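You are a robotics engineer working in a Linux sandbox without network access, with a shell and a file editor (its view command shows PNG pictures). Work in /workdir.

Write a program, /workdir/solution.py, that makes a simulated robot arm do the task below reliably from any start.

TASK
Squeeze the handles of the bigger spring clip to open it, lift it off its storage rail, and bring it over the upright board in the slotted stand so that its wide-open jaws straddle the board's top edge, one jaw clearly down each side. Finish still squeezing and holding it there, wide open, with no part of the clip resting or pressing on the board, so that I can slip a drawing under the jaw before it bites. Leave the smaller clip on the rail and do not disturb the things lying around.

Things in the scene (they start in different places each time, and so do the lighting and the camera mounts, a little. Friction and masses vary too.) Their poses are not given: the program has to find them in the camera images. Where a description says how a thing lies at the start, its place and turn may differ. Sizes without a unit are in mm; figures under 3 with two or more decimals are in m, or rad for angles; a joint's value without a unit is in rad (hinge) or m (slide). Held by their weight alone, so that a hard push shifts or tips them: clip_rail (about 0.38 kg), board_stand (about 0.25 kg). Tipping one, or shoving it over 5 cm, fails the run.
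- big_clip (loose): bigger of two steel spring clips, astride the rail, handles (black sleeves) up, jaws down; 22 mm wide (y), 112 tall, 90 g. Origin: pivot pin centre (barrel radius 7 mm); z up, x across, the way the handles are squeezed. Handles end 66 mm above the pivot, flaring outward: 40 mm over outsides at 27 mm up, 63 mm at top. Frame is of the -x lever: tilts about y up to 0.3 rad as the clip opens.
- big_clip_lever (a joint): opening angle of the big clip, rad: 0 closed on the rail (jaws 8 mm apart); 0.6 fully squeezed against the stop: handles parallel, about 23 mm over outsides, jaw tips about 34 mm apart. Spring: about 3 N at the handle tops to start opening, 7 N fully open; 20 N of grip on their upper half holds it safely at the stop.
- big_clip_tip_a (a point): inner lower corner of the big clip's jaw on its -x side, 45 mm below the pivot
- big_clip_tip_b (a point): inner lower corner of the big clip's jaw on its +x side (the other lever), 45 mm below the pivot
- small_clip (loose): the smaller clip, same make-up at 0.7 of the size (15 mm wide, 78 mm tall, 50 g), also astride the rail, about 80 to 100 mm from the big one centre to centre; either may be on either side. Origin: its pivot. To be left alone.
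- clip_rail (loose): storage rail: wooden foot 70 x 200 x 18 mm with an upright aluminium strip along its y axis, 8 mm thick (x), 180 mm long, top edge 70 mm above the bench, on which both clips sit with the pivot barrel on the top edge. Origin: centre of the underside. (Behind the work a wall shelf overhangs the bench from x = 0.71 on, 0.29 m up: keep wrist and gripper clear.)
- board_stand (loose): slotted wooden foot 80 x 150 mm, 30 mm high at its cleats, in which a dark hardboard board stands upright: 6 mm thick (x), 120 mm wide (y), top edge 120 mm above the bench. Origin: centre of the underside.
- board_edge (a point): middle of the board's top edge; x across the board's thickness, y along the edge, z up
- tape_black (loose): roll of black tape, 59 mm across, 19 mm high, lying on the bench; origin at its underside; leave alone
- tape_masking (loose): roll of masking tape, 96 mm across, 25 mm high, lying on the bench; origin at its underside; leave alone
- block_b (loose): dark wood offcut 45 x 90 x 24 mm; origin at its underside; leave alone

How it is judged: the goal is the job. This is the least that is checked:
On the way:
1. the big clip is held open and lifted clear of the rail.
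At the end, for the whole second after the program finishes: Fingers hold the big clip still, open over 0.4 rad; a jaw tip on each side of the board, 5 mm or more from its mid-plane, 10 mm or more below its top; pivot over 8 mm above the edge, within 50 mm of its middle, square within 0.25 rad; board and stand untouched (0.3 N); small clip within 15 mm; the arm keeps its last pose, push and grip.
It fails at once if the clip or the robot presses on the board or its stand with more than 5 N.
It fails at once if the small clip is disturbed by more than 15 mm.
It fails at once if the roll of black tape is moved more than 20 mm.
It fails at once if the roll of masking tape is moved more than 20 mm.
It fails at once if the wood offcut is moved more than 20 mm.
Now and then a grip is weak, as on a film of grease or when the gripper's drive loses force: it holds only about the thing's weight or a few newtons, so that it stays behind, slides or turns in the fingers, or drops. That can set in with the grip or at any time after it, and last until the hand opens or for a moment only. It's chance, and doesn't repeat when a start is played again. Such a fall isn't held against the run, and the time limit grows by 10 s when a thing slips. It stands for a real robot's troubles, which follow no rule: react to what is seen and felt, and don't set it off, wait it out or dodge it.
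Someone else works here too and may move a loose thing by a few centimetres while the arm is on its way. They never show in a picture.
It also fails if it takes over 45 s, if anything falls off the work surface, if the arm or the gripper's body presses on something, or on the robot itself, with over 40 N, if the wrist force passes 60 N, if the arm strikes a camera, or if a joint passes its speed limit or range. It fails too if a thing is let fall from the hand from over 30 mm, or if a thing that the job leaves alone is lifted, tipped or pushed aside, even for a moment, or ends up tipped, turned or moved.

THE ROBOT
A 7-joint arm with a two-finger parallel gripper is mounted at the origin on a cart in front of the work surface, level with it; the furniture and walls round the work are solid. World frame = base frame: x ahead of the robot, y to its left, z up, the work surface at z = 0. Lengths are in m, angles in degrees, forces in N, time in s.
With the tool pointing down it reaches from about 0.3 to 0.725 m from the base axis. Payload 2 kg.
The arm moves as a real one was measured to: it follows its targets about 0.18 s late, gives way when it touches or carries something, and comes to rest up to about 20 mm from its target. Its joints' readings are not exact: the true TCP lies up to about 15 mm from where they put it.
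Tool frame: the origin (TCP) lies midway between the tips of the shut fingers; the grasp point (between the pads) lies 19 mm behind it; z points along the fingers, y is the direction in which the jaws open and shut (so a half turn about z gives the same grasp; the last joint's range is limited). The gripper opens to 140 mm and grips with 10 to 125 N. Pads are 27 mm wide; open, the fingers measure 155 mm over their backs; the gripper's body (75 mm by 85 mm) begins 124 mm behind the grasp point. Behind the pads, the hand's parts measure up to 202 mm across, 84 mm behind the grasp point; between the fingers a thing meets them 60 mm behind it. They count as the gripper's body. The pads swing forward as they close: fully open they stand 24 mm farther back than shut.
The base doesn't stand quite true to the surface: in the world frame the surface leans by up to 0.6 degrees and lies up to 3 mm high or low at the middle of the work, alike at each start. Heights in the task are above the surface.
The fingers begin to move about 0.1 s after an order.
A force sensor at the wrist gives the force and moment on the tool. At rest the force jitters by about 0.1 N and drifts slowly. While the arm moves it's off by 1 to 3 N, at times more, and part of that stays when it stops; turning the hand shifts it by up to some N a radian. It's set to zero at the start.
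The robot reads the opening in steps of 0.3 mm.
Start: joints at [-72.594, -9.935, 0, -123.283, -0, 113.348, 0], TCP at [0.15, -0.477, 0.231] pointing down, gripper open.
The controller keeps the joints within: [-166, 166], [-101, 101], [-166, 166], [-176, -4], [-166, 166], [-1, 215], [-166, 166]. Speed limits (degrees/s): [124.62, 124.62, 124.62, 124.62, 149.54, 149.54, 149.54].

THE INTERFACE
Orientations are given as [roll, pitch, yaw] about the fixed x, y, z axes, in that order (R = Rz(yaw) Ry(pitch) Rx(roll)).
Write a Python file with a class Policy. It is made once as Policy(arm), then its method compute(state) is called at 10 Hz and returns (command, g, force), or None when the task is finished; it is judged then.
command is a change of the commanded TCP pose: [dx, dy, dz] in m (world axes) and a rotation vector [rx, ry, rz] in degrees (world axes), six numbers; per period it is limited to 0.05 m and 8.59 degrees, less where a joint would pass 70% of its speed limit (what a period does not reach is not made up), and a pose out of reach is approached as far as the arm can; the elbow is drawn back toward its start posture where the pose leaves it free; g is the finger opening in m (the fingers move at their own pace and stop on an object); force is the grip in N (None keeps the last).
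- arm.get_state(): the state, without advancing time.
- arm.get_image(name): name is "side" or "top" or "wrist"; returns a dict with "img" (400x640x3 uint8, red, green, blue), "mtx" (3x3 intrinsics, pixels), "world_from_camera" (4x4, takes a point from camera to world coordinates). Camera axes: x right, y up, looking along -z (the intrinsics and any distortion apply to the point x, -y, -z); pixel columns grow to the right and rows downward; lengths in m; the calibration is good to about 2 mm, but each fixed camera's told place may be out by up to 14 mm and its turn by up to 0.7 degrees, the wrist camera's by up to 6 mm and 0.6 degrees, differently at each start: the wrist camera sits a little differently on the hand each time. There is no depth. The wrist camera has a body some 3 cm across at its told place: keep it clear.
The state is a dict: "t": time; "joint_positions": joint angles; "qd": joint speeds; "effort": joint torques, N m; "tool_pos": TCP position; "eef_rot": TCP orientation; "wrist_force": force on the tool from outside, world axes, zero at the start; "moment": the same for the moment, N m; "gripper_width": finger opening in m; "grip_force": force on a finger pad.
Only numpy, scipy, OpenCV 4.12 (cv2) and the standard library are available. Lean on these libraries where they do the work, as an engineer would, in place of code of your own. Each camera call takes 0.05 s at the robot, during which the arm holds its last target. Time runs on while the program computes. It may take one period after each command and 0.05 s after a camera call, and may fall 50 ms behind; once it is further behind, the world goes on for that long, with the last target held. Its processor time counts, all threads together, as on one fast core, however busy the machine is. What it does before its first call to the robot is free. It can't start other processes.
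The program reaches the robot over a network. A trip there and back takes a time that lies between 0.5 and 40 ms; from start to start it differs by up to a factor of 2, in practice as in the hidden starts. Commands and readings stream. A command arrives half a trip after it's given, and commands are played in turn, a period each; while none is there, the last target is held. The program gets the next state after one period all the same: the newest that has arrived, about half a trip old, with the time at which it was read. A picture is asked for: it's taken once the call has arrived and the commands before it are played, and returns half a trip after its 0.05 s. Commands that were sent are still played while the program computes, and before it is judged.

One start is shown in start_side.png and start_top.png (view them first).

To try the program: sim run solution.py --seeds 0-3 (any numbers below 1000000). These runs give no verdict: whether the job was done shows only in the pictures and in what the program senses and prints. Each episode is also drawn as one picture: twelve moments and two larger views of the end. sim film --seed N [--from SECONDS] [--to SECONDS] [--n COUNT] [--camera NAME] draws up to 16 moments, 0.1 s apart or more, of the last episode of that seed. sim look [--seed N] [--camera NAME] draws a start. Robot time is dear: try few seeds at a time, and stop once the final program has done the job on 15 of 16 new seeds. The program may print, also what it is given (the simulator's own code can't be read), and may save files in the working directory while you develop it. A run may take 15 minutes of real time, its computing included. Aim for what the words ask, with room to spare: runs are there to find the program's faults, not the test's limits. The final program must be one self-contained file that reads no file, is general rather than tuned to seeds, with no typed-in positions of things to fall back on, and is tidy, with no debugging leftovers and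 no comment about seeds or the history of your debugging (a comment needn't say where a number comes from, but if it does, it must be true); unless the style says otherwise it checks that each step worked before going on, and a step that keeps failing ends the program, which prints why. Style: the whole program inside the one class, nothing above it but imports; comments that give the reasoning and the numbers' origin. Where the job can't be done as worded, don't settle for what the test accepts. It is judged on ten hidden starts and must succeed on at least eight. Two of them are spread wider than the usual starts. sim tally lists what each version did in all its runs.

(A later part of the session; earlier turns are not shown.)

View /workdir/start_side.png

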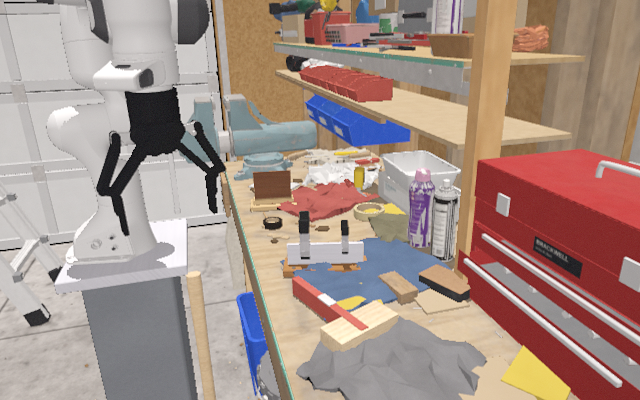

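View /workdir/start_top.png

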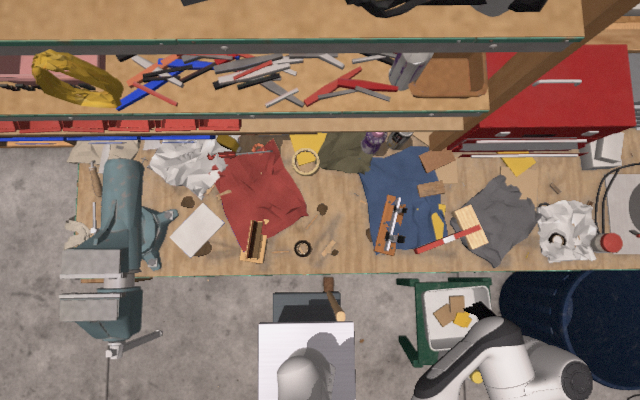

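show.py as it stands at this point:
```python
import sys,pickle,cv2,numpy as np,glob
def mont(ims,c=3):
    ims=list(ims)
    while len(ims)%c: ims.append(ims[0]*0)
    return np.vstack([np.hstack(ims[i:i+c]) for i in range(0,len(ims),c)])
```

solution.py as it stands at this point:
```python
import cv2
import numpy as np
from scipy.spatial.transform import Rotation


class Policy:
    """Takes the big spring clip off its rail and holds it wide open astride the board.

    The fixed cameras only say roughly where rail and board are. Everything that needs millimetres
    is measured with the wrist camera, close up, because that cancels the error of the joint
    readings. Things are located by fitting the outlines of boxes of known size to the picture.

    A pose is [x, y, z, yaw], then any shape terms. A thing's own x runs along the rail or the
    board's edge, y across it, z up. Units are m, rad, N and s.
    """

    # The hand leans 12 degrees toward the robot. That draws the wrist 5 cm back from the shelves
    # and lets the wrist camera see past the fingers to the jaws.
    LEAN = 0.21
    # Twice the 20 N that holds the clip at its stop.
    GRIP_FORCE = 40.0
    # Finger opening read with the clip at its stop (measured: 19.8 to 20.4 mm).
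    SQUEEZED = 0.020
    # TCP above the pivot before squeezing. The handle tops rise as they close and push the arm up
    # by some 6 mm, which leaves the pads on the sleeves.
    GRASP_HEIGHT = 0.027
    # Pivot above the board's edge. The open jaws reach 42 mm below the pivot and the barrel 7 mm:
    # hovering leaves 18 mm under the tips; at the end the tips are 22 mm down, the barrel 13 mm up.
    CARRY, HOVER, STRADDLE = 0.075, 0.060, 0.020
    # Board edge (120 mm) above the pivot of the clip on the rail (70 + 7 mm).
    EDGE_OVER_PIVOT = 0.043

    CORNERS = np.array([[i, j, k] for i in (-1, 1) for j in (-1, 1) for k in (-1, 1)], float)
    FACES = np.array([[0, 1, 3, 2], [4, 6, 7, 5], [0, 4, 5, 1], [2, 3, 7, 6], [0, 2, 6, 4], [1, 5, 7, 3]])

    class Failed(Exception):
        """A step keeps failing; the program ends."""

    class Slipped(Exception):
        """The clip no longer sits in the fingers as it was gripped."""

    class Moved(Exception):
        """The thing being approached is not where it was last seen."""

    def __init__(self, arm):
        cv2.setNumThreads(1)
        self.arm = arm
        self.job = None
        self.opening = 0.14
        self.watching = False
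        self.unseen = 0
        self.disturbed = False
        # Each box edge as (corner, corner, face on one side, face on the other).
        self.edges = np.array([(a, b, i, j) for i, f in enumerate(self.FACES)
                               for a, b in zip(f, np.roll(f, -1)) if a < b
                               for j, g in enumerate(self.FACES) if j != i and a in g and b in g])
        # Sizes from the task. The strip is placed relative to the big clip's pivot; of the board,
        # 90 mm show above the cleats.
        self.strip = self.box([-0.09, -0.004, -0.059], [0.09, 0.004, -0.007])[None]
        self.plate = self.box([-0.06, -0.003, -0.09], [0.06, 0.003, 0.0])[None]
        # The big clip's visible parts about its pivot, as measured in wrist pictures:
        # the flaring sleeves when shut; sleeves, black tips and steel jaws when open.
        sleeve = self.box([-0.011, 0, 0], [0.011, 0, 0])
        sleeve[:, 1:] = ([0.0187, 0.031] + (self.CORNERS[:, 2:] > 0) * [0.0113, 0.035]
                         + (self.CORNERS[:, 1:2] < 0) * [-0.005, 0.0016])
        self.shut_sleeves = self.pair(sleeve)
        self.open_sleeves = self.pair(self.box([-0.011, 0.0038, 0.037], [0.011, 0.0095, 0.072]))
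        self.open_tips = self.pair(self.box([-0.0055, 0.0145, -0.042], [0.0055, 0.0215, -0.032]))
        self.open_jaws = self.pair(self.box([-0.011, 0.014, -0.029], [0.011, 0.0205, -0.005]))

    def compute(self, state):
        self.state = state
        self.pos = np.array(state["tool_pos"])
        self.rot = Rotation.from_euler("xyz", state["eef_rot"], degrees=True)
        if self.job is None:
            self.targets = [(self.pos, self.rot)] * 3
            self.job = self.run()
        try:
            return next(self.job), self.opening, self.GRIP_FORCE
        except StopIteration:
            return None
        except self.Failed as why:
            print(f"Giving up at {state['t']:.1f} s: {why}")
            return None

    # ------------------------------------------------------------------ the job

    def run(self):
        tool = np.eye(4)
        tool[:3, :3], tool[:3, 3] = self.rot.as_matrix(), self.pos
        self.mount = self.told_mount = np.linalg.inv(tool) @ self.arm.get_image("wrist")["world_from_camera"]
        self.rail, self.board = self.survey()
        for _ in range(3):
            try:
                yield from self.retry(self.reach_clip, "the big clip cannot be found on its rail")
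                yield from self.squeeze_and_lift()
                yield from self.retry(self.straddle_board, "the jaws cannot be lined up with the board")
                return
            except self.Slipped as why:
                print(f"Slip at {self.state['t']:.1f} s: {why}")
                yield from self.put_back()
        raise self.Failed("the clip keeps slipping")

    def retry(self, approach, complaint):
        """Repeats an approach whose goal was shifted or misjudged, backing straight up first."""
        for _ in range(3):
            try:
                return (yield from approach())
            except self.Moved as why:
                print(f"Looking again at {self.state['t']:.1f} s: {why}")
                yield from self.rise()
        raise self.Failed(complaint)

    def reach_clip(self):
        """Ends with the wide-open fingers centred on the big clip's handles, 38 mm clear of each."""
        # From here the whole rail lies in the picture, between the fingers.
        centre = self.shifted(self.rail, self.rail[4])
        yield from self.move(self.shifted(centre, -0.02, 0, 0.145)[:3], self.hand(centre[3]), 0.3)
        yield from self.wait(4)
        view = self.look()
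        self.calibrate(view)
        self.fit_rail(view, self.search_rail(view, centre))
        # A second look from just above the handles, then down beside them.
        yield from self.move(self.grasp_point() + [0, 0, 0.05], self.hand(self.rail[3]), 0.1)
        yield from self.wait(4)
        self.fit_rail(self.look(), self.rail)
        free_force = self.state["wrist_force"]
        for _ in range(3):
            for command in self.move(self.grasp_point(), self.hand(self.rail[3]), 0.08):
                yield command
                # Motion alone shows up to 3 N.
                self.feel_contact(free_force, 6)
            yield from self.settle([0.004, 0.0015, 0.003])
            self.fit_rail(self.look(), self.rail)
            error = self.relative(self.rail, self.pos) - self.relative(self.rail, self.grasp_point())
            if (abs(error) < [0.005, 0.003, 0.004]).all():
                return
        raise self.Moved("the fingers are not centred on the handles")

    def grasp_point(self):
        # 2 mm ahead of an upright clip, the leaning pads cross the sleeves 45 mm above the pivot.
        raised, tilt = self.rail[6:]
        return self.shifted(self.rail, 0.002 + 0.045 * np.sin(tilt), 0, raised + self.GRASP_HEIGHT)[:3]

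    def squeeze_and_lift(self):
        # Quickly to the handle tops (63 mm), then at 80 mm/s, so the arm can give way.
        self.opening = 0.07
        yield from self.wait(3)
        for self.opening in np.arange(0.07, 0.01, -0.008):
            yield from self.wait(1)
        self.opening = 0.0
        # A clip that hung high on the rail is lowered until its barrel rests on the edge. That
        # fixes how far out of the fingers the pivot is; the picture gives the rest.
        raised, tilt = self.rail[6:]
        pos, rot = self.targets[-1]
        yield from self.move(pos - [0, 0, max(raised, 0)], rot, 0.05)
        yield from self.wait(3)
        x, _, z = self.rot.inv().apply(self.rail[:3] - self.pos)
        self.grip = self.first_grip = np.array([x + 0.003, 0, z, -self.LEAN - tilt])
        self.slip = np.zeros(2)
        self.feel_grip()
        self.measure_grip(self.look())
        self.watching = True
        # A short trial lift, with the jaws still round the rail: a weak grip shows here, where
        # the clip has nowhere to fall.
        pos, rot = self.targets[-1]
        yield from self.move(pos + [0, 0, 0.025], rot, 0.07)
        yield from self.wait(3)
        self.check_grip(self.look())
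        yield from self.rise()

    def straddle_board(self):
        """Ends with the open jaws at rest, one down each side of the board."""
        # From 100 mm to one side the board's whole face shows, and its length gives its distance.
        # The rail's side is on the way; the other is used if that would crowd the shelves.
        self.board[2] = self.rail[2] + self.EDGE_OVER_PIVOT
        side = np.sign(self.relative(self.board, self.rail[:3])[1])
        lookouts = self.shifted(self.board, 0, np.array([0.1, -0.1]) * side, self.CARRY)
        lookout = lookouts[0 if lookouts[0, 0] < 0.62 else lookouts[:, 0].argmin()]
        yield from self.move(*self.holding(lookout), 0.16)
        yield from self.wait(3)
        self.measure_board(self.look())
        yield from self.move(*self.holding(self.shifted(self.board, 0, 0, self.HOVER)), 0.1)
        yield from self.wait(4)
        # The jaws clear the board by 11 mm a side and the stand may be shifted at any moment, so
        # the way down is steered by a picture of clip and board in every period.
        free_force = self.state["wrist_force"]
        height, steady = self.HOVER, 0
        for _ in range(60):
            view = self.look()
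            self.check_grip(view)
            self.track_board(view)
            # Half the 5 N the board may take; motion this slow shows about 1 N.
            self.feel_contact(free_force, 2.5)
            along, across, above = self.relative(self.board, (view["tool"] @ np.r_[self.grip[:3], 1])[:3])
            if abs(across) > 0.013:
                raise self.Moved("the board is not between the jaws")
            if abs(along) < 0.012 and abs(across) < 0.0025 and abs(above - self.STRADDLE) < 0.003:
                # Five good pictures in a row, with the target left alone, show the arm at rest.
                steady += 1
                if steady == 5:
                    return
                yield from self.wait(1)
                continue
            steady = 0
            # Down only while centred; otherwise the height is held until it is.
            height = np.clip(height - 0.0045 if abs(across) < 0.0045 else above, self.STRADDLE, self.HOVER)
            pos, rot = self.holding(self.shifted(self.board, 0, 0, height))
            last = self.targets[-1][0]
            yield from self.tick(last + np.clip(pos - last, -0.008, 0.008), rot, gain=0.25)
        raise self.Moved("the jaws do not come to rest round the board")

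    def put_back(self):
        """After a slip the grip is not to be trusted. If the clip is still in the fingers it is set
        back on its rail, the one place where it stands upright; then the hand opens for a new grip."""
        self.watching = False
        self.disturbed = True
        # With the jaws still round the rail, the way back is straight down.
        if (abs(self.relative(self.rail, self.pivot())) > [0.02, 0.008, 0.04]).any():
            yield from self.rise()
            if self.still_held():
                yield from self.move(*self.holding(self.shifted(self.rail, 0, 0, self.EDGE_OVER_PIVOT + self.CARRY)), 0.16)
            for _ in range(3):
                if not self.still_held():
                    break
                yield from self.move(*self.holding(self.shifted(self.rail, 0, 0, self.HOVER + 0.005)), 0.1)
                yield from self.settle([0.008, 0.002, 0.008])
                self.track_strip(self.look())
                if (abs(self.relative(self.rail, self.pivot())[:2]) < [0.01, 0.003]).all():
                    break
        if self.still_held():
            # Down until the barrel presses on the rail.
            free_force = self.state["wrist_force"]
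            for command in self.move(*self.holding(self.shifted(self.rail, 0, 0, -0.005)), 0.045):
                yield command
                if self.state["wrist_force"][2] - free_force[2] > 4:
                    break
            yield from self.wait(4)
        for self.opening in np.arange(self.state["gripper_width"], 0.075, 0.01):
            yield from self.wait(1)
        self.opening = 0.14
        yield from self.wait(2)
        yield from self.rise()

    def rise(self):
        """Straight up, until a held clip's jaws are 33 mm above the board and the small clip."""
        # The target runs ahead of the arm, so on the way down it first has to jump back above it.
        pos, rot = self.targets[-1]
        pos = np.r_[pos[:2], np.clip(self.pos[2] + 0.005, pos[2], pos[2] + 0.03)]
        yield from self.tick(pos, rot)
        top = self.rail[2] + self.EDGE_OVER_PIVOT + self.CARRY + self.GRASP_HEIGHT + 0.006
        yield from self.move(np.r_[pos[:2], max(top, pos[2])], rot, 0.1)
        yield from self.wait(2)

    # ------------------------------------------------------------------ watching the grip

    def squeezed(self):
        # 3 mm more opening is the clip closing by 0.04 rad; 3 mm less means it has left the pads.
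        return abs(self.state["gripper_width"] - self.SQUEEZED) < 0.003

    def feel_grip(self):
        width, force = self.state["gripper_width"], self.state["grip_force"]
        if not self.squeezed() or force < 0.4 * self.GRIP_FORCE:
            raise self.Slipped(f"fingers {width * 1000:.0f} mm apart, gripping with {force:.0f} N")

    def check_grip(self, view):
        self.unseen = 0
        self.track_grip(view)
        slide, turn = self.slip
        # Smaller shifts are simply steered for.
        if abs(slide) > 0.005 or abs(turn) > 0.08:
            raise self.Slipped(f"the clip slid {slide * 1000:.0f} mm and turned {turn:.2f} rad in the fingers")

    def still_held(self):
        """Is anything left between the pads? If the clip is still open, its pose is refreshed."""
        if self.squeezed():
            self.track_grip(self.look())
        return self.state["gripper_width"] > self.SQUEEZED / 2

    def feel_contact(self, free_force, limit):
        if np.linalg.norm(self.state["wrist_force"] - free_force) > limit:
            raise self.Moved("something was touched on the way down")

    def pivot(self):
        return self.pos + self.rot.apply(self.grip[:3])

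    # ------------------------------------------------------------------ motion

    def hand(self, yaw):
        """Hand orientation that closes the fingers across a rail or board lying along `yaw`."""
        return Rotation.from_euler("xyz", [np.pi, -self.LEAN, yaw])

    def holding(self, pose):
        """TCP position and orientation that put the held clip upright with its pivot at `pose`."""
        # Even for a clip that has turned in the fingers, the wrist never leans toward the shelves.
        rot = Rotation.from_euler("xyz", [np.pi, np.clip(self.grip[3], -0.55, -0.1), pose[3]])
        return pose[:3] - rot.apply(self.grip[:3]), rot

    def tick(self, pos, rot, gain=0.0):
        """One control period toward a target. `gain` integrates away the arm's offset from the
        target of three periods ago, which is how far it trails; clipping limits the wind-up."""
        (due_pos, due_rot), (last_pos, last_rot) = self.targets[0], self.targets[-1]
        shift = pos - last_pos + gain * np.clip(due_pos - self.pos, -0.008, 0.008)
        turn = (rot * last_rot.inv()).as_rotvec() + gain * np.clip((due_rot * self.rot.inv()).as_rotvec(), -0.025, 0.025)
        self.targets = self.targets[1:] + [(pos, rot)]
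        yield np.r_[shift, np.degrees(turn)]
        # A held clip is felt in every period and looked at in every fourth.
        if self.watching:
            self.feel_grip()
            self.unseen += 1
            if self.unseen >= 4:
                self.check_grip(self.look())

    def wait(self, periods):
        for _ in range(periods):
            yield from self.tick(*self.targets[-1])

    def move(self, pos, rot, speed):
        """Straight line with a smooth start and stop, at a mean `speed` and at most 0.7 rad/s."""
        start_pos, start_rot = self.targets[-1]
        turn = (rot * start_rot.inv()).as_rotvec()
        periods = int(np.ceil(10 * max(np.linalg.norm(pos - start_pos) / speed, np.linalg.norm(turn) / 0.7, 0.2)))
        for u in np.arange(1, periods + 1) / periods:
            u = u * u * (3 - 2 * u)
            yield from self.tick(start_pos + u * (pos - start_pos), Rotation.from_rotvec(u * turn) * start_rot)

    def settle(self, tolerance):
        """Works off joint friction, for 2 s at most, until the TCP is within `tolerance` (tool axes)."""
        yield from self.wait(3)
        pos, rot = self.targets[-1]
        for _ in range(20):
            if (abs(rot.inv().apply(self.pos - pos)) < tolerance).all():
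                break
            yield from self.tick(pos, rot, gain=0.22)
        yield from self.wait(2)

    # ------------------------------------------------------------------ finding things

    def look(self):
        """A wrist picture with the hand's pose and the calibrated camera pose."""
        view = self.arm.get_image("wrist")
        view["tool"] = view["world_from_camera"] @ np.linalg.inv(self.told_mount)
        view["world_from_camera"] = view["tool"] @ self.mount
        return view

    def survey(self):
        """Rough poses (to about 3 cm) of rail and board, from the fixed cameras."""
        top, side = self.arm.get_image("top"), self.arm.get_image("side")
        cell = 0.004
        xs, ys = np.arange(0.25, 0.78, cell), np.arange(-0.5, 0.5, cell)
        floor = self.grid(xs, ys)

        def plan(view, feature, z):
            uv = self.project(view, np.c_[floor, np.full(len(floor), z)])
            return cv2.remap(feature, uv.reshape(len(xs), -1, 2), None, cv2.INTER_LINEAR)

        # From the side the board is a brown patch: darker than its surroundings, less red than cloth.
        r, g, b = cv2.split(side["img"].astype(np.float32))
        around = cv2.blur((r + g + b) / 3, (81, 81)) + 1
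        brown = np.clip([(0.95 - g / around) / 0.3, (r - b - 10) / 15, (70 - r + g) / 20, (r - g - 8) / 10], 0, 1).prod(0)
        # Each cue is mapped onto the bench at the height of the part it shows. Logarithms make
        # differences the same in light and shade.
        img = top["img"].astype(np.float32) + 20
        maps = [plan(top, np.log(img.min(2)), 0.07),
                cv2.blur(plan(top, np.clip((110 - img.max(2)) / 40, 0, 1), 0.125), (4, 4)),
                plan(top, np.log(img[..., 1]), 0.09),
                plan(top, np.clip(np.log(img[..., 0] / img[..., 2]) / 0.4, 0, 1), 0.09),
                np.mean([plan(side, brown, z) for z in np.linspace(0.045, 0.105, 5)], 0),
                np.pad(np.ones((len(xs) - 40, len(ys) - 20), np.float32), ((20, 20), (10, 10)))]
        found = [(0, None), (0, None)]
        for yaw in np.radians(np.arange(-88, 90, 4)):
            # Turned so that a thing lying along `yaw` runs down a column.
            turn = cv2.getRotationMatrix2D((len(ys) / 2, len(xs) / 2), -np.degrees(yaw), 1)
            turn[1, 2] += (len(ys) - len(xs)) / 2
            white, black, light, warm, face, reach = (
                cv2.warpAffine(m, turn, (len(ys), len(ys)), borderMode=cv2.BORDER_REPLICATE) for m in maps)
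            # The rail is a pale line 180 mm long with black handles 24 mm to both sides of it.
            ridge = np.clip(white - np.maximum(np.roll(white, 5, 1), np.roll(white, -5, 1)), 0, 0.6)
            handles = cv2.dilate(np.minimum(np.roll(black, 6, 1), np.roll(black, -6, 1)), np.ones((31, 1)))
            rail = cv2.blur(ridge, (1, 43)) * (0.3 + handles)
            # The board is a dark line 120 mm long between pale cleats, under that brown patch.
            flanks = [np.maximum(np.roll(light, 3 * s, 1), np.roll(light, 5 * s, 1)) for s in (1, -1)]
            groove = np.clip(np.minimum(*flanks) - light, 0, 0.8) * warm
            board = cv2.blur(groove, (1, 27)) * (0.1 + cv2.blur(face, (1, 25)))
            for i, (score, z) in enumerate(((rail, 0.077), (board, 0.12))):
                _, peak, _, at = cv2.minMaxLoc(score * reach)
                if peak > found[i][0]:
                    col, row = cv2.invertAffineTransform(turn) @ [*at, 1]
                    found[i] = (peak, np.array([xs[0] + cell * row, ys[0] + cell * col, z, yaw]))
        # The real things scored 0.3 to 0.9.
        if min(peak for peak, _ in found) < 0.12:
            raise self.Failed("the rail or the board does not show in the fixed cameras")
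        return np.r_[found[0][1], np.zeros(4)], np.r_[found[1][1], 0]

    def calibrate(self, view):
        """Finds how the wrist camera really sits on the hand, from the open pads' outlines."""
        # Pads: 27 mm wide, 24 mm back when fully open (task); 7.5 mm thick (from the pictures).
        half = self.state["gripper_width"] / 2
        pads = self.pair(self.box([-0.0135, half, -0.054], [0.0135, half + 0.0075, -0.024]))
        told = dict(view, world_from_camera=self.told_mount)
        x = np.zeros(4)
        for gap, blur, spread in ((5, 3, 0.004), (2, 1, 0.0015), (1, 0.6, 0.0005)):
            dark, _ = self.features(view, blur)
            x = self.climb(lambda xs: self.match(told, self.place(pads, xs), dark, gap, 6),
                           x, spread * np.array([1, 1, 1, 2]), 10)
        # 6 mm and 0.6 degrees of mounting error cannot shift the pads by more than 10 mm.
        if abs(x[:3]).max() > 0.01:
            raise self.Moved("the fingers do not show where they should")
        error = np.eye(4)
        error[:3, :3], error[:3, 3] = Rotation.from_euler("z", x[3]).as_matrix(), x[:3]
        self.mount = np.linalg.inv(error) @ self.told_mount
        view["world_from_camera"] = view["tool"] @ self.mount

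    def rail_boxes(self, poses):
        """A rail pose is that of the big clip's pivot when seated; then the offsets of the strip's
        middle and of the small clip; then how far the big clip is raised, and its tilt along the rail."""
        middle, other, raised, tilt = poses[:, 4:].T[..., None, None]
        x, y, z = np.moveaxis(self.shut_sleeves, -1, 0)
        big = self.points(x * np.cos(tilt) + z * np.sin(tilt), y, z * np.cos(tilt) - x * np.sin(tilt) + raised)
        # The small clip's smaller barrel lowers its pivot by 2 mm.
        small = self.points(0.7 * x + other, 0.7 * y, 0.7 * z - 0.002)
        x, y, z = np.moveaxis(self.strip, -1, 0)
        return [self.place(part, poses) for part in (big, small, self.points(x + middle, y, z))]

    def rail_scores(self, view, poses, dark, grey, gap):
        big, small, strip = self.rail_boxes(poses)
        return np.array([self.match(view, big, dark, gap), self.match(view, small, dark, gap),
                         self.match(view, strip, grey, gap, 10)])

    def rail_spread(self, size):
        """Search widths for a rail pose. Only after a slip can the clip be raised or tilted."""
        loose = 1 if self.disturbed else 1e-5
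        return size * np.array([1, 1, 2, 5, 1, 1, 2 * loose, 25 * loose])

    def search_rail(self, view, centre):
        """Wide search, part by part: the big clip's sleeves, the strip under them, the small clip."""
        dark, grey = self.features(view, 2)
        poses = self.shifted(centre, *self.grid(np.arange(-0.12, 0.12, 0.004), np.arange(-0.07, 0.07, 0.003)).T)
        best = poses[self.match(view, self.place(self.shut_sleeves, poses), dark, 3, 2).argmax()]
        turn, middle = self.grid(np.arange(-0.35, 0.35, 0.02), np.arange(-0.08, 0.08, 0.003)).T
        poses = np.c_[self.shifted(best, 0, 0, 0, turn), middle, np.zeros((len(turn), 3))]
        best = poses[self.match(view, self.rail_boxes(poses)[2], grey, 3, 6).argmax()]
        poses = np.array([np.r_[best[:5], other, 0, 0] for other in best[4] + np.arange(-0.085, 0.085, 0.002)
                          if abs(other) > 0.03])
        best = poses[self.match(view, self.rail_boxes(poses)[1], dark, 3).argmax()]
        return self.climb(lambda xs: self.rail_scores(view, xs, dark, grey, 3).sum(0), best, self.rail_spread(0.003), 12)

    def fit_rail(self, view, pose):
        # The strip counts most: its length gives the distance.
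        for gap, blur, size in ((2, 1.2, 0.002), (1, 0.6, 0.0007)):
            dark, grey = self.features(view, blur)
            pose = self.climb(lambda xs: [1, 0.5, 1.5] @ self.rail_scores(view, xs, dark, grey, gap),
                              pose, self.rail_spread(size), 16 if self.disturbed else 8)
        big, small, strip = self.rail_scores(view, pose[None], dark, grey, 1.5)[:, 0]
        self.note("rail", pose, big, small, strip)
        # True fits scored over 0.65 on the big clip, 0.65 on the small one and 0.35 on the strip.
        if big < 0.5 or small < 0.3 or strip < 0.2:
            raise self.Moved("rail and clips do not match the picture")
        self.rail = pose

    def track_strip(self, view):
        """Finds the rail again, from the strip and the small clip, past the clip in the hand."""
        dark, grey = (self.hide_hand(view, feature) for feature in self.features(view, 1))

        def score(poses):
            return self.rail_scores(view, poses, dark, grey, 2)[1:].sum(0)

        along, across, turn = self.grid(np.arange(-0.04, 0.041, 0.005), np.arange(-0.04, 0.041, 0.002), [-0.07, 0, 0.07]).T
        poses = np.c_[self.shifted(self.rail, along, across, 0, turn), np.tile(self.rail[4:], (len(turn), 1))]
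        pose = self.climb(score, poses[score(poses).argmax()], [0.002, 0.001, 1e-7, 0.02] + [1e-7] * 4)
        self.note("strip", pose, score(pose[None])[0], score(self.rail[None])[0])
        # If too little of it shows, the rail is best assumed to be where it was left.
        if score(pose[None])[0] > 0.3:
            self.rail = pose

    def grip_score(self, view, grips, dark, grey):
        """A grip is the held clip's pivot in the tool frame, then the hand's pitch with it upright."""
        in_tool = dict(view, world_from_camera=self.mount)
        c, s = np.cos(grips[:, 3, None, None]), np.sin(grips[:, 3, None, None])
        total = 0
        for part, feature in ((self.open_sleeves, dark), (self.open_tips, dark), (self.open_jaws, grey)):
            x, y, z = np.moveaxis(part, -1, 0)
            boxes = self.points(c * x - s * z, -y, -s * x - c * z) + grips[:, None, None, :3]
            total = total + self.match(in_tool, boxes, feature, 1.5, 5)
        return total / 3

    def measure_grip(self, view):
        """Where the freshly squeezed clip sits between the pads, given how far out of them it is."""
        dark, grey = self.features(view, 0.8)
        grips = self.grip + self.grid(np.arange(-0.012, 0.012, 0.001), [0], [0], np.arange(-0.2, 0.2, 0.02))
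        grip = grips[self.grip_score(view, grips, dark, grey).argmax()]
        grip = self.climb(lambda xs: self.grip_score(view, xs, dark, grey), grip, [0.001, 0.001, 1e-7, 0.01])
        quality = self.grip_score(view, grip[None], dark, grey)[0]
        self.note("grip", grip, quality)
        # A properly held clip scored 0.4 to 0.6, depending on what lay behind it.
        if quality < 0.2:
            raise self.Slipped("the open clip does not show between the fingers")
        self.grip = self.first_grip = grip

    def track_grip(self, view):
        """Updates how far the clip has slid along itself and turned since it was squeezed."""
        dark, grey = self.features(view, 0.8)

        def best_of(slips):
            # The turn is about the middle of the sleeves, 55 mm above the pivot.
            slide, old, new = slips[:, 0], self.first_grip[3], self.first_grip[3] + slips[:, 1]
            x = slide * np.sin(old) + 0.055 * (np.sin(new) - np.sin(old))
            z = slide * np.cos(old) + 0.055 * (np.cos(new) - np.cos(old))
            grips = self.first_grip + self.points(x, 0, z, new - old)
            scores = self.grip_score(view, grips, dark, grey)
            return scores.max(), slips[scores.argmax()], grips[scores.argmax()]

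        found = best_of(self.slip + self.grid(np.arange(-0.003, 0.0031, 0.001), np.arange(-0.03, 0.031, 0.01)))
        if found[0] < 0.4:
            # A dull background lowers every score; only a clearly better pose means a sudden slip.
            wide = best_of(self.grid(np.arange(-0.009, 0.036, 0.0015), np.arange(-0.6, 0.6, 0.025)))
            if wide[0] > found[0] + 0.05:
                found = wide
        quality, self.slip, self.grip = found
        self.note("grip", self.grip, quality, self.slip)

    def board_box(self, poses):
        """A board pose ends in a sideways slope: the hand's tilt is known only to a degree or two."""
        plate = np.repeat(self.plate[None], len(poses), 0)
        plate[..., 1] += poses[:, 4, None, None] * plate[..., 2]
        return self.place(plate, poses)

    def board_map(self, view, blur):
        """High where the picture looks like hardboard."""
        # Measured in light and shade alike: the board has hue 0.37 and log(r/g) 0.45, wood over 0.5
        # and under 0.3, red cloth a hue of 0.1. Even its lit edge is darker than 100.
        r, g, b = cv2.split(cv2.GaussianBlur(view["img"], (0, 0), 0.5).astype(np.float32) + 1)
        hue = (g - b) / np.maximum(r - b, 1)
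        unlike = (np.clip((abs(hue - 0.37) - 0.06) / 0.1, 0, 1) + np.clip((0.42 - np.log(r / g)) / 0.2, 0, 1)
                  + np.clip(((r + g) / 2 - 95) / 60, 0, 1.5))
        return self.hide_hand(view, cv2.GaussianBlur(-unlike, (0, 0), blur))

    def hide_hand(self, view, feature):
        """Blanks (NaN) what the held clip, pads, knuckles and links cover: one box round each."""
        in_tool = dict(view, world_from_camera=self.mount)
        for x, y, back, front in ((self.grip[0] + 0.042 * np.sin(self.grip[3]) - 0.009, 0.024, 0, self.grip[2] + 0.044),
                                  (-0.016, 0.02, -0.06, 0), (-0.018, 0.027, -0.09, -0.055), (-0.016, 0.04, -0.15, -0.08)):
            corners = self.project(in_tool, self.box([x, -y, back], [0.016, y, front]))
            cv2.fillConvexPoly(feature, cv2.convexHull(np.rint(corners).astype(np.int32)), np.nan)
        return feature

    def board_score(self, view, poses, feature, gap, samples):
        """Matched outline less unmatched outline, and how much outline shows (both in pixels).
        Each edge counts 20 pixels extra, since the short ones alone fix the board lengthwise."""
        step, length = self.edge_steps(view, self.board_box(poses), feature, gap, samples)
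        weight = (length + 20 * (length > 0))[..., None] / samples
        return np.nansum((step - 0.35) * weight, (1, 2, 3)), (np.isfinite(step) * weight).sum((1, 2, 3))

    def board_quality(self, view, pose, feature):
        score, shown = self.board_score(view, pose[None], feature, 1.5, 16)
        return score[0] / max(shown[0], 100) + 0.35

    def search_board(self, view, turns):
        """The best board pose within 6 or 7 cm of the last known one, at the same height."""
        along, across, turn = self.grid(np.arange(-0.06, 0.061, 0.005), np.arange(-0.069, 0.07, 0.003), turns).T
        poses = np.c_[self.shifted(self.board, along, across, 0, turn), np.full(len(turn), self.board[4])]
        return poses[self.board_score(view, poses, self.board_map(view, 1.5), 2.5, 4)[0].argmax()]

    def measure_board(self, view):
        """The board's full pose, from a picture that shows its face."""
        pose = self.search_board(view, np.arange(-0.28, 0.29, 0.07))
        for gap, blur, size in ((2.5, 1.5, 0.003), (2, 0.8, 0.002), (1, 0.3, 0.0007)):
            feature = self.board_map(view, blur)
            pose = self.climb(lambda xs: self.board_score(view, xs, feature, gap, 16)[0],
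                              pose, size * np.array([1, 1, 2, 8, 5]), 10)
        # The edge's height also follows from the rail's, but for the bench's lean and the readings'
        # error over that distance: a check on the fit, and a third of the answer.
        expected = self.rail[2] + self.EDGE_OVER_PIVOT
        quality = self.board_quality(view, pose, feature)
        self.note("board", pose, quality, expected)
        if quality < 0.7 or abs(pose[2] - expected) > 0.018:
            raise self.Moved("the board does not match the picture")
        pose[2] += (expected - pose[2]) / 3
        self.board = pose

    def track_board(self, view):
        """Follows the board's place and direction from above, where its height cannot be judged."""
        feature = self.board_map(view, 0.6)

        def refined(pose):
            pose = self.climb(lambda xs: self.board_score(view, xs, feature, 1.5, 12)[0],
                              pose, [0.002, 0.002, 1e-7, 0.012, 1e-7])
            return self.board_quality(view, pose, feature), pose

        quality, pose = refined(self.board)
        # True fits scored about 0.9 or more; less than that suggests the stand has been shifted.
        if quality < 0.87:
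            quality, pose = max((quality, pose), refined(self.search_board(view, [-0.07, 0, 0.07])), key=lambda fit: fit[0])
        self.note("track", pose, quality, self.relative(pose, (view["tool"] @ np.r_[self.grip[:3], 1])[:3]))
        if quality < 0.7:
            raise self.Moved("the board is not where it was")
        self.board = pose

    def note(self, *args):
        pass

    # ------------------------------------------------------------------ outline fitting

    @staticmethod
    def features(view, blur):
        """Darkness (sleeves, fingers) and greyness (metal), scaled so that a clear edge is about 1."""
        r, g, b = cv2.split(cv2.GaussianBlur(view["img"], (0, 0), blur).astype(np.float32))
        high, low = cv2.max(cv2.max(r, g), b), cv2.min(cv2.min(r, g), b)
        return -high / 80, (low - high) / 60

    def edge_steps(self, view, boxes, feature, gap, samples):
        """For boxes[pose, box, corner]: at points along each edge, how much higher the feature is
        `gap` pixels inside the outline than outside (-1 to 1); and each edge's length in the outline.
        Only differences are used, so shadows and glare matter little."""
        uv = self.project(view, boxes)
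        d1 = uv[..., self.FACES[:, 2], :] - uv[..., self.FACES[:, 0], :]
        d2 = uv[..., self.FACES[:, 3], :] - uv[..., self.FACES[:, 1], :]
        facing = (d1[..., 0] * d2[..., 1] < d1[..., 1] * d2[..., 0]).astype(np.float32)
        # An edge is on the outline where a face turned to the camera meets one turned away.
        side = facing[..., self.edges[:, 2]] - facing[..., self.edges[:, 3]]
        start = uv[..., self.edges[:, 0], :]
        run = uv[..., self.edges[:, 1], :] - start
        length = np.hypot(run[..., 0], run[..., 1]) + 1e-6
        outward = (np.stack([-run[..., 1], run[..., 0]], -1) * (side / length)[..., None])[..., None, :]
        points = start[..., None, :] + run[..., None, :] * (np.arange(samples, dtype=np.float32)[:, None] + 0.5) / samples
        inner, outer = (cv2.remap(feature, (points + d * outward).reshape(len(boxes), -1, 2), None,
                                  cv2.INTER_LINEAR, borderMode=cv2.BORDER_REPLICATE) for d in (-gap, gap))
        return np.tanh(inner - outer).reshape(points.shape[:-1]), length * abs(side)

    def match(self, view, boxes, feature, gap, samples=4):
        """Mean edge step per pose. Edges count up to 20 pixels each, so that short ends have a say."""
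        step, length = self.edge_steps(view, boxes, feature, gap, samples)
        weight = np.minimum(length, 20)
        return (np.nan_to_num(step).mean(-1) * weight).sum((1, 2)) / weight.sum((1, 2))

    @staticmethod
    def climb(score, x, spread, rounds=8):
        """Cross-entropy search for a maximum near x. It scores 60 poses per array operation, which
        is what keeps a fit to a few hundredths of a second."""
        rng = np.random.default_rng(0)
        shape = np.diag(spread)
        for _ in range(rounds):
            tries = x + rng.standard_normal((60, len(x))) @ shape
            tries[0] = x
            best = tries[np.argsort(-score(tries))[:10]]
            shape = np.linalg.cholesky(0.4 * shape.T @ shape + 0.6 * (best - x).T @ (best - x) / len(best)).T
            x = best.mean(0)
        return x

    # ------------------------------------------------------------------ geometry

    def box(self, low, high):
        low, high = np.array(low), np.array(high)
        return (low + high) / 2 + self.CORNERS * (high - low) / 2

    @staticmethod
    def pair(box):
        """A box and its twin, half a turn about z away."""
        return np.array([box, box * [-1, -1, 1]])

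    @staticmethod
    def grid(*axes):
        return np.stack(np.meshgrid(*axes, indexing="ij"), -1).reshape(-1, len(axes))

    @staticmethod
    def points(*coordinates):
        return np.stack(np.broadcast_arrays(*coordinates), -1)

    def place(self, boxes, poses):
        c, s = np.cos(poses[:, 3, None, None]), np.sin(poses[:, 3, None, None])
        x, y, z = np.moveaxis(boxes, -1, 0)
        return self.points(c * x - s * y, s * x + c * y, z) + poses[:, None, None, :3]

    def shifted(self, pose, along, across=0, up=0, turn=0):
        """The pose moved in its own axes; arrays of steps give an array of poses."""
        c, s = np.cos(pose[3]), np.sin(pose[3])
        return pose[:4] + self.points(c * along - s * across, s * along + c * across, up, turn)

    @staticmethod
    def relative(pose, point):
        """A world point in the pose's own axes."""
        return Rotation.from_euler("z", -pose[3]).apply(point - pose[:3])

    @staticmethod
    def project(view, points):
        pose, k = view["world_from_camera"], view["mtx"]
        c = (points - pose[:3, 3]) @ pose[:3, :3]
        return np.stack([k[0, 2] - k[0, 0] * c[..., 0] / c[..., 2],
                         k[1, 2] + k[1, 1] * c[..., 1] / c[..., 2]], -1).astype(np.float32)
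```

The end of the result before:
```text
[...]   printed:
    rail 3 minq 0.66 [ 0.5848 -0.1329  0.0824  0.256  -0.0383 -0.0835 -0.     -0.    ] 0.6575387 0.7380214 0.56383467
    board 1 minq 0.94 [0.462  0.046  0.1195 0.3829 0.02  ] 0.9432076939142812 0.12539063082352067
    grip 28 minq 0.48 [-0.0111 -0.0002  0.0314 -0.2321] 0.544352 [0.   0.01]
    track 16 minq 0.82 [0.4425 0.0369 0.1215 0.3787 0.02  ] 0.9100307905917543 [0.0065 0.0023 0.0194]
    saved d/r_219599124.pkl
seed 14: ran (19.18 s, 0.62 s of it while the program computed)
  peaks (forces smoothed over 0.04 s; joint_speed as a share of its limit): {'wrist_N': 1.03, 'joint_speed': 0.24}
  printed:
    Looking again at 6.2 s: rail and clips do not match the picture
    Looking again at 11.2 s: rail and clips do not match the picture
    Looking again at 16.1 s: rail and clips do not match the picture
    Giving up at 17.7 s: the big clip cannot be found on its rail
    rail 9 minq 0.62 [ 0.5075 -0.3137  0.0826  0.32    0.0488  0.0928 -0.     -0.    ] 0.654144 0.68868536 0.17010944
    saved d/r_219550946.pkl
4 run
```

```bash
cd /workdir; cat > t9.py <<'E'
from show import *
from solution import Policy
np.set_printoptions(precision=4,suppress=True,linewidth=200)
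P=Policy(None)
def draw(im,v,B,col=(0,255,0),k=3):
    for b in B.reshape(-1,8,3):
        cv2.polylines(im,[cv2.convexHull(np.rint((P.project(v,b)+.5)*k-.5).astype(np.int32))],True,col,1)
if __name__=='__main__':
  log,sh,N=pickle.load(open(sys.argv[1],'rb'));O=[]
  for n in [n for n in N if n[2]=='rail'][int(sys.argv[2]):][:3]:
    print(*n);v=sh[n[0]];im=cv2.resize(v['img'][...,::-1],None,fx=3,fy=3,interpolation=cv2.INTER_CUBIC)
    for B in P.rail_boxes(n[3][None]): draw(im,v,B)
    O.append(im[60*3:380*3,240*3:440*3])
  cv2.imwrite('m1.png',mont(O,3))
E
python3 t9.py d/r_219550946.pkl 0
```

View /workdir/m1.png

```text
3 3.27 rail [ 0.508  -0.317   0.0844  0.3205  0.0485  0.093  -0.     -0.    ] 0.62054914 0.6734667 0.52628464
4 4.62 rail [ 0.5073 -0.3155  0.0826  0.321   0.0495  0.0931 -0.     -0.    ] 0.6232006 0.6942528 0.27890658
5 6.24 rail [ 0.5069 -0.314   0.0832  0.3171  0.049   0.0926 -0.     -0.    ] 0.6534084 0.6828491 0.18244591
```

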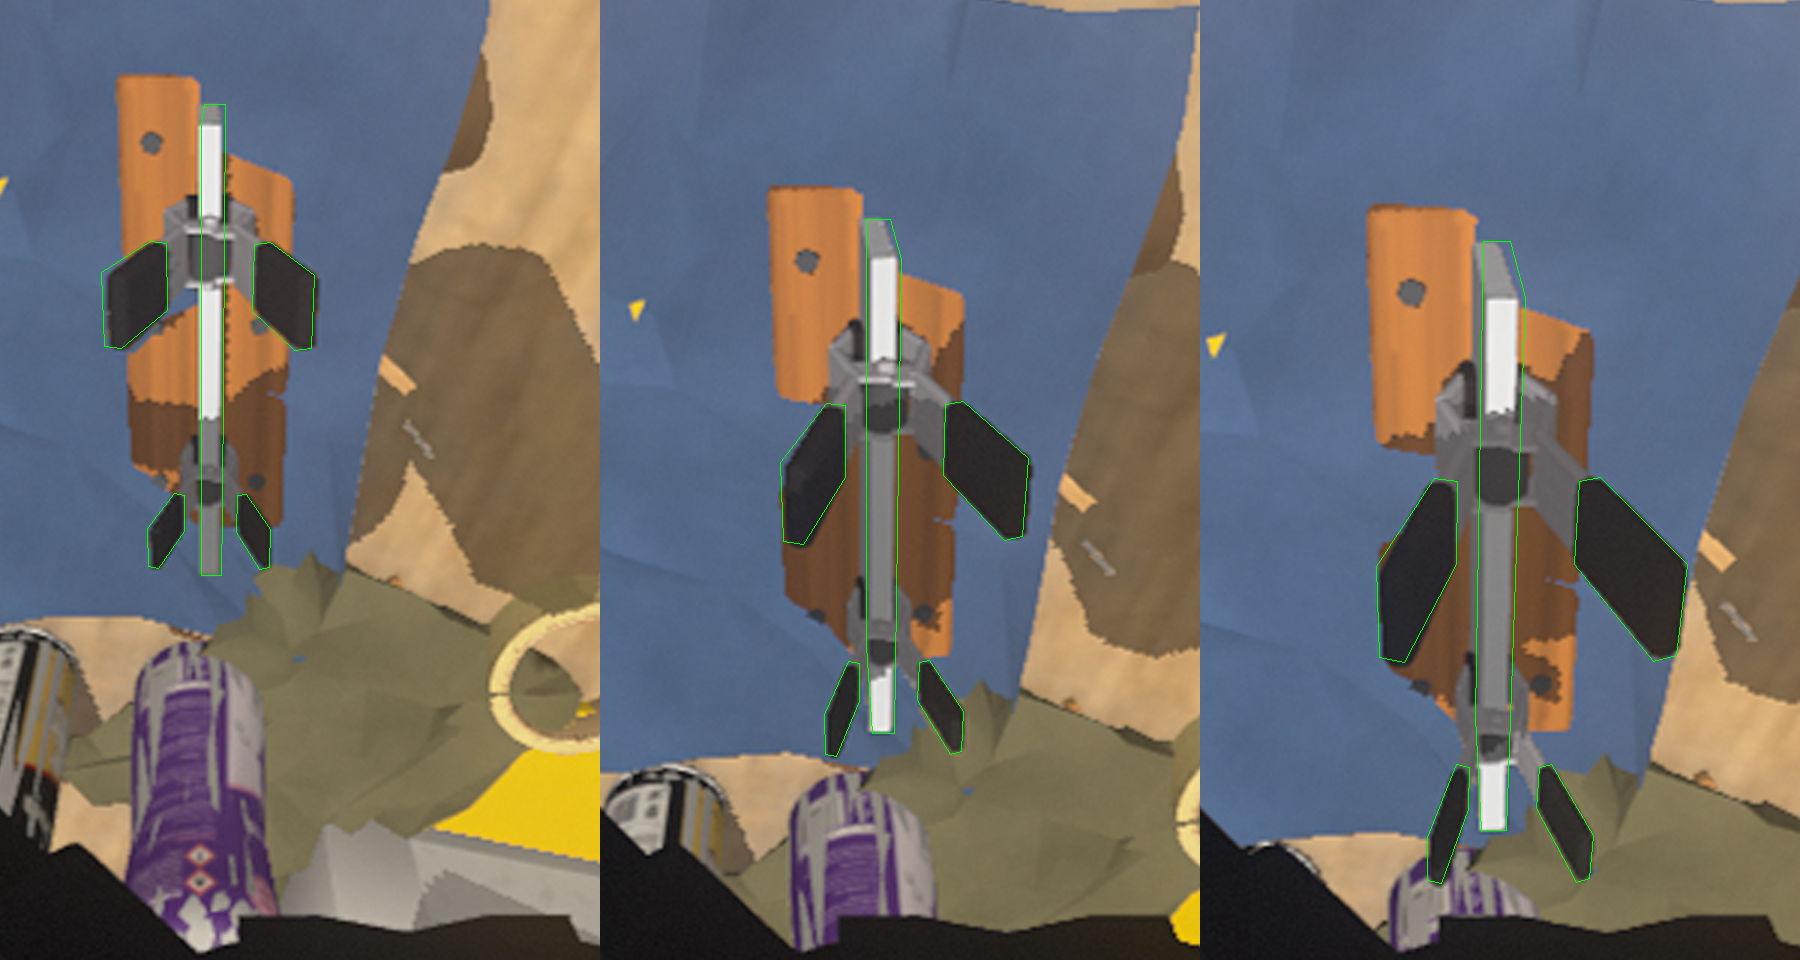

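```bash
cd /workdir; python3 - <<'E'
s=open('solution.py').read()
def rep(a,b):
    global s
    assert a in s,a
    s=s.replace(a,b)
rep('''then the offsets of the strip's
        middle and of the small clip; then how far the big clip is raised, and its tilt along the rail."""
        middle, other, raised, tilt = poses[:, 4:].T[..., None, None]''','''then the slope; the offsets of the
        strip's middle and of the small clip; how far the big clip is raised; its tilt along the rail."""
        middle, other, raised, tilt = poses[:, 5:].T[..., None, None]''')
rep('''        x, y, z = np.moveaxis(boxes, -1, 0)
        return self.points(c * x''','''        x, y, z = np.moveaxis(boxes, -1, 0)
        y = y + poses[:, 4, None, None] * z
        return self.points(c * x''')
rep('''    def board_box(self, poses):
        """A board pose ends in a sideways slope: the hand's tilt is known only to a degree or two."""
        plate = np.repeat(self.plate[None], len(poses), 0)
        plate[..., 1] += poses[:, 4, None, None] * plate[..., 2]
        return self.place(plate, poses)

''','')
rep("self.board_box(poses)","self.place(self.plate, poses)")
rep('''        return pose[:4] + self.points(c * along - s * across, s * along + c * across, up, turn)''','''        return pose + self.points(c * along - s * across, s * along + c * across, up, turn, *np.zeros(len(pose) - 4))''')
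rep("poses = np.c_[self.shifted(self.board, along, across, 0, turn), np.full(len(turn), self.board[4])]","poses = self.shifted(self.board, along, across, 0, turn)")
rep("poses = np.c_[self.shifted(self.rail, along, across, 0, turn), np.tile(self.rail[4:], (len(turn), 1))]","poses = self.shifted(self.rail, along, across, 0, turn)")
rep("[1e-7] * 4","[1e-7] * 5")
rep("np.r_[found[0][1], np.zeros(4)]","np.r_[found[0][1], np.zeros(5)]")
rep("centre = self.shifted(self.rail, self.rail[4])","centre = self.shifted(self.rail, self.rail[5])")
s=s.replace("self.rail[6:]","self.rail[7:]")
rep("0.002 + 0.045 * np.sin(tilt), 0, raised","0.002 + 0.045 * np.sin(tilt), 0.045 * self.rail[4], raised")
rep("[1, 1, 2, 5, 1, 1, 2 * loose","[1, 1, 2, 5, 6, 1, 1, 2 * loose")
rep('''        poses = np.c_[self.shifted(best, 0, 0, 0, turn), middle, np.zeros((len(turn), 3))]''','''        poses = self.shifted(best, 0, 0, 0, turn)
        poses[:, 5], poses[:, 7:] = middle, 0''')
rep("np.r_[best[:5], other, 0, 0] for other in best[4] + np","np.r_[best[:6], other, 0, 0] for other in best[5] + np")
rep("16 if self.disturbed else 8","16 if self.disturbed else 10")
rep("x = np.zeros(4)\n","x = np.zeros(5)\n");rep("spread * np.array([1, 1, 1, 2]), 10)","spread * np.array([1, 1, 1, 2, 1e-4]), 10)")
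rep('''    A pose is [x, y, z, yaw], then any shape terms. A thing's own x runs along the rail or the
    board's edge, y across it, z up. Units are m, rad, N and s.''','''    A pose is [x, y, z, yaw, slope]. A thing's own x runs along the rail or the board's edge, y
    across it, z up. The slope is its apparent sideways lean: the hand's tilt is known only to a
    degree or two. Units are m, rad, N and s.''')
open('solution.py','w').write(s)
E
mv d/r_* old/; cat > replay.py <<'E'
from show import *
from solution import Policy
import time
np.set_printoptions(precision=4,suppress=True,linewidth=200)
for f in sorted(glob.glob('old/r_*')):
    D=pickle.load(open(f,'rb'))
    if len(D)<3: continue
    log,sh,N=D;R=[n for n in N if n[2]=='rail'][:3]
    class A: get_image=lambda s,n:{s['name']:s for s in sh[1:3]}[n]
    P=Policy(A());P.disturbed=len(sys.argv)>1;out=[];P.note=lambda *a:out.append(a)
    P.rail,_=P.survey();t=time.process_time()
    for i,n in enumerate(R):
        v=sh[n[0]]
        try: P.fit_rail(v,P.search_rail(v,P.rail) if i==0 else P.rail)
        except P.Moved: print('FAIL')
    print(f[-10:-4],'z',np.array([o[1][2] for o in out]),'old %.4f'%R[-1][3][2],'dxy',(P.rail[:2]-R[-1][3][:2])*1000,'slope',np.array([o[1][4] for o in out]).round(3),np.min([o[2:] for o in out],0).round(2),P.rail[7:],round(time.process_time()-t,2))
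E
export OMP_NUM_THREADS=1; python3 replay.py; python3 replay.py d
```

```text
842721 z [0.0833 0.0834 0.0831] old 0.0825 dxy [-0.3013 -1.1796] slope [0.029 0.027 0.028] [0.87 0.87 0.6 ] [-0.  0.] 0.46
845250 z [0.0831 0.0835 0.0828] old 0.0828 dxy [-0.1345 -0.3646] slope [0.018 0.011 0.013] [0.84 0.73 0.63] [-0.  0.] 0.42
854796 z [0.0816 0.0805 0.0799] old 0.0800 dxy [-0.0261 -0.065 ] slope [0.007 0.004 0.003] [0.83 0.8  0.72] [-0.  0.] 0.46
911935 z [0.0813 0.0789 0.0788] old 0.0789 dxy [0.0658 0.0393] slope [-0.004 -0.003 -0.004] [0.9  0.83 0.76] [0. 0.] 0.47
113224 z [0.0822 0.0803 0.0797] old 0.0799 dxy [-0.0021 -0.2332] slope [0.009 0.009 0.009] [0.87 0.85 0.69] [0. 0.] 0.45
118783 z [0.0845 0.0851 0.085 ] old 0.0834 dxy [-1.1582 -0.5364] slope [0.024 0.02  0.017] [0.84 0.86 0.57] [-0.  0.] 0.46
159636 z [0.0815 0.0815 0.0812] old 0.0822 dxy [ 0.6576 -0.3331] slope [0.022 0.021 0.02 ] [0.74 0.74 0.7 ] [-0.  0.] 0.45
182279 z [0.0793 0.08   0.0793] old 0.0794 dxy [ 0.0749 -0.0979] slope [0.01  0.007 0.004] [0.9  0.92 0.66] [0. 0.] 0.5
185449 z [0.0805 0.0786 0.079 ] old 0.0791 dxy [ 0.0458 -0.1584] slope [0.004 0.007 0.006] [0.89 0.8  0.71] [-0.  0.] 0.44
211028 z [0.0817 0.0802 0.0791] old 0.0790 dxy [0.0154 0.239 ] slope [-0.007 -0.007 -0.008] [0.9  0.86 0.7 ] [-0.  0.] 0.45
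220414 z [0.0854 0.0845 0.0842] old 0.0839 dxy [-0.3451 -0.4015] slope [0.016 0.019 0.016] [0.89 0.83 0.6 ] [-0.  0.] 0.47
255560 z [0.0825 0.083  0.0821] old 0.0825 dxy [ 0.1203 -0.1589] slope [0.013 0.007 0.006] [0.81 0.84 0.6 ] [0. 0.] 0.48
550946 z [0.0862 0.0837 0.0833] old 0.0832 dxy [ 0.5074 -1.2846] slope [0.03  0.031 0.028] [0.68 0.7  0.45] [0. 0.] 0.45
591468 z [0.0815 0.079  0.0787] old 0.0786 dxy [-0.0458  0.1552] slope [-0.004 -0.004 -0.005] [0.9  0.83 0.76] [0. 0.] 0.46
599124 z [0.0815 0.0819 0.0819] old 0.0824 dxy [ 0.3898 -0.3777] slope [0.022 0.021 0.02 ] [0.72 0.76 0.68] [-0.  0.] 0.49
619267 z [0.0794 0.0805 0.0793] old 0.0792 dxy [ 0.0426 -0.1057] slope [0.01  0.005 0.004] [0.9  0.92 0.66] [-0.  0.] 0.32
842721 z [0.0831 0.0835 0.0843] old 0.0825 dxy [ 1.0487 -1.0289] slope [0.029 0.029 0.03 ] [0.86 0.87 0.6 ] [-0.0026 -0.0101] 0.4
845250 z [0.0827 0.0843 0.084 ] old 0.0828 dxy [ 1.2612 -0.6156] slope [0.019 0.015 0.017] [0.84 0.71 0.64] [-0.0029 -0.0122] 0.4
854796 z [0.0822 0.0803 0.0801] old 0.0800 dxy [ 1.7105 -0.7363] slope [0.008 0.005 0.003] [0.83 0.8  0.72] [-0.0011 -0.0257] 0.45
911935 z [0.0816 0.0787 0.0788] old 0.0789 dxy [ 1.6307 -0.5459] slope [-0.003 -0.003 -0.004] [0.9  0.83 0.76] [-0.0005 -0.0278] 0.49
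113224 z [0.0821 0.0801 0.0798] old 0.0799 dxy [ 1.2115 -0.3409] slope [0.01  0.009 0.009] [0.87 0.85 0.68] [-0.0003 -0.0222] 0.45
118783 z [0.0848 0.0856 0.087 ] old 0.0834 dxy [ 1.7662 -1.2441] slope [0.024 0.021 0.021] [0.85 0.85 0.59] [-0.005  -0.0241] 0.38
159636 z [0.0811 0.0814 0.0812] old 0.0822 dxy [-0.1612 -0.5312] slope [0.018 0.021 0.02 ] [0.74 0.74 0.7 ] [-0.      0.0182] 0.38
182279 z [0.0796 0.0806 0.0799] old 0.0794 dxy [1.9226 0.4669] slope [0.011 0.008 0.006] [0.9  0.92 0.67] [-0.0024 -0.0172] 0.35
185449 z [0.0805 0.0787 0.0792] old 0.0791 dxy [ 2.4051 -0.875 ] slope [0.006 0.007 0.006] [0.88 0.8  0.71] [-0.0016 -0.0315] 0.38
211028 z [0.0829 0.0789 0.079 ] old 0.0790 dxy [ 1.581  -0.4168] slope [-0.005 -0.007 -0.008] [0.9  0.86 0.7 ] [-0.0002 -0.0282] 0.35
220414 z [0.0856 0.0854 0.0849] old 0.0839 dxy [ 2.0714 -1.0595] slope [0.016 0.023 0.021] [0.91 0.82 0.6 ] [-0.0033 -0.0227] 0.37
255560 z [0.0824 0.0833 0.0837] old 0.0825 dxy [ 1.2535 -0.3827] slope [0.013 0.008 0.009] [0.81 0.83 0.61] [-0.0032 -0.004 ] 0.39
550946 z [0.0863 0.0831 0.0829] old 0.0832 dxy [ 0.427  -1.2947] slope [0.03  0.031 0.028] [0.68 0.7  0.46] [0.0004 0.0014] 0.36
591468 z [0.0819 0.0786 0.0788] old 0.0786 dxy [ 1.311  -0.3267] slope [-0.004 -0.003 -0.005] [0.9  0.83 0.76] [-0.0003 -0.0268] 0.74
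599124 z [0.0811 0.0822 0.0819] old 0.0824 dxy [-0.2562 -0.5287] slope [0.018 0.021 0.022] [0.71 0.75 0.68] [-0.0011  0.0238] 0.68
619267 z [0.0795 0.081  0.0802] old 0.0792 dxy [2.0898 0.4303] slope [0.01  0.006 0.007] [0.89 0.92 0.66] [-0.0024 -0.0248] 0.66
```

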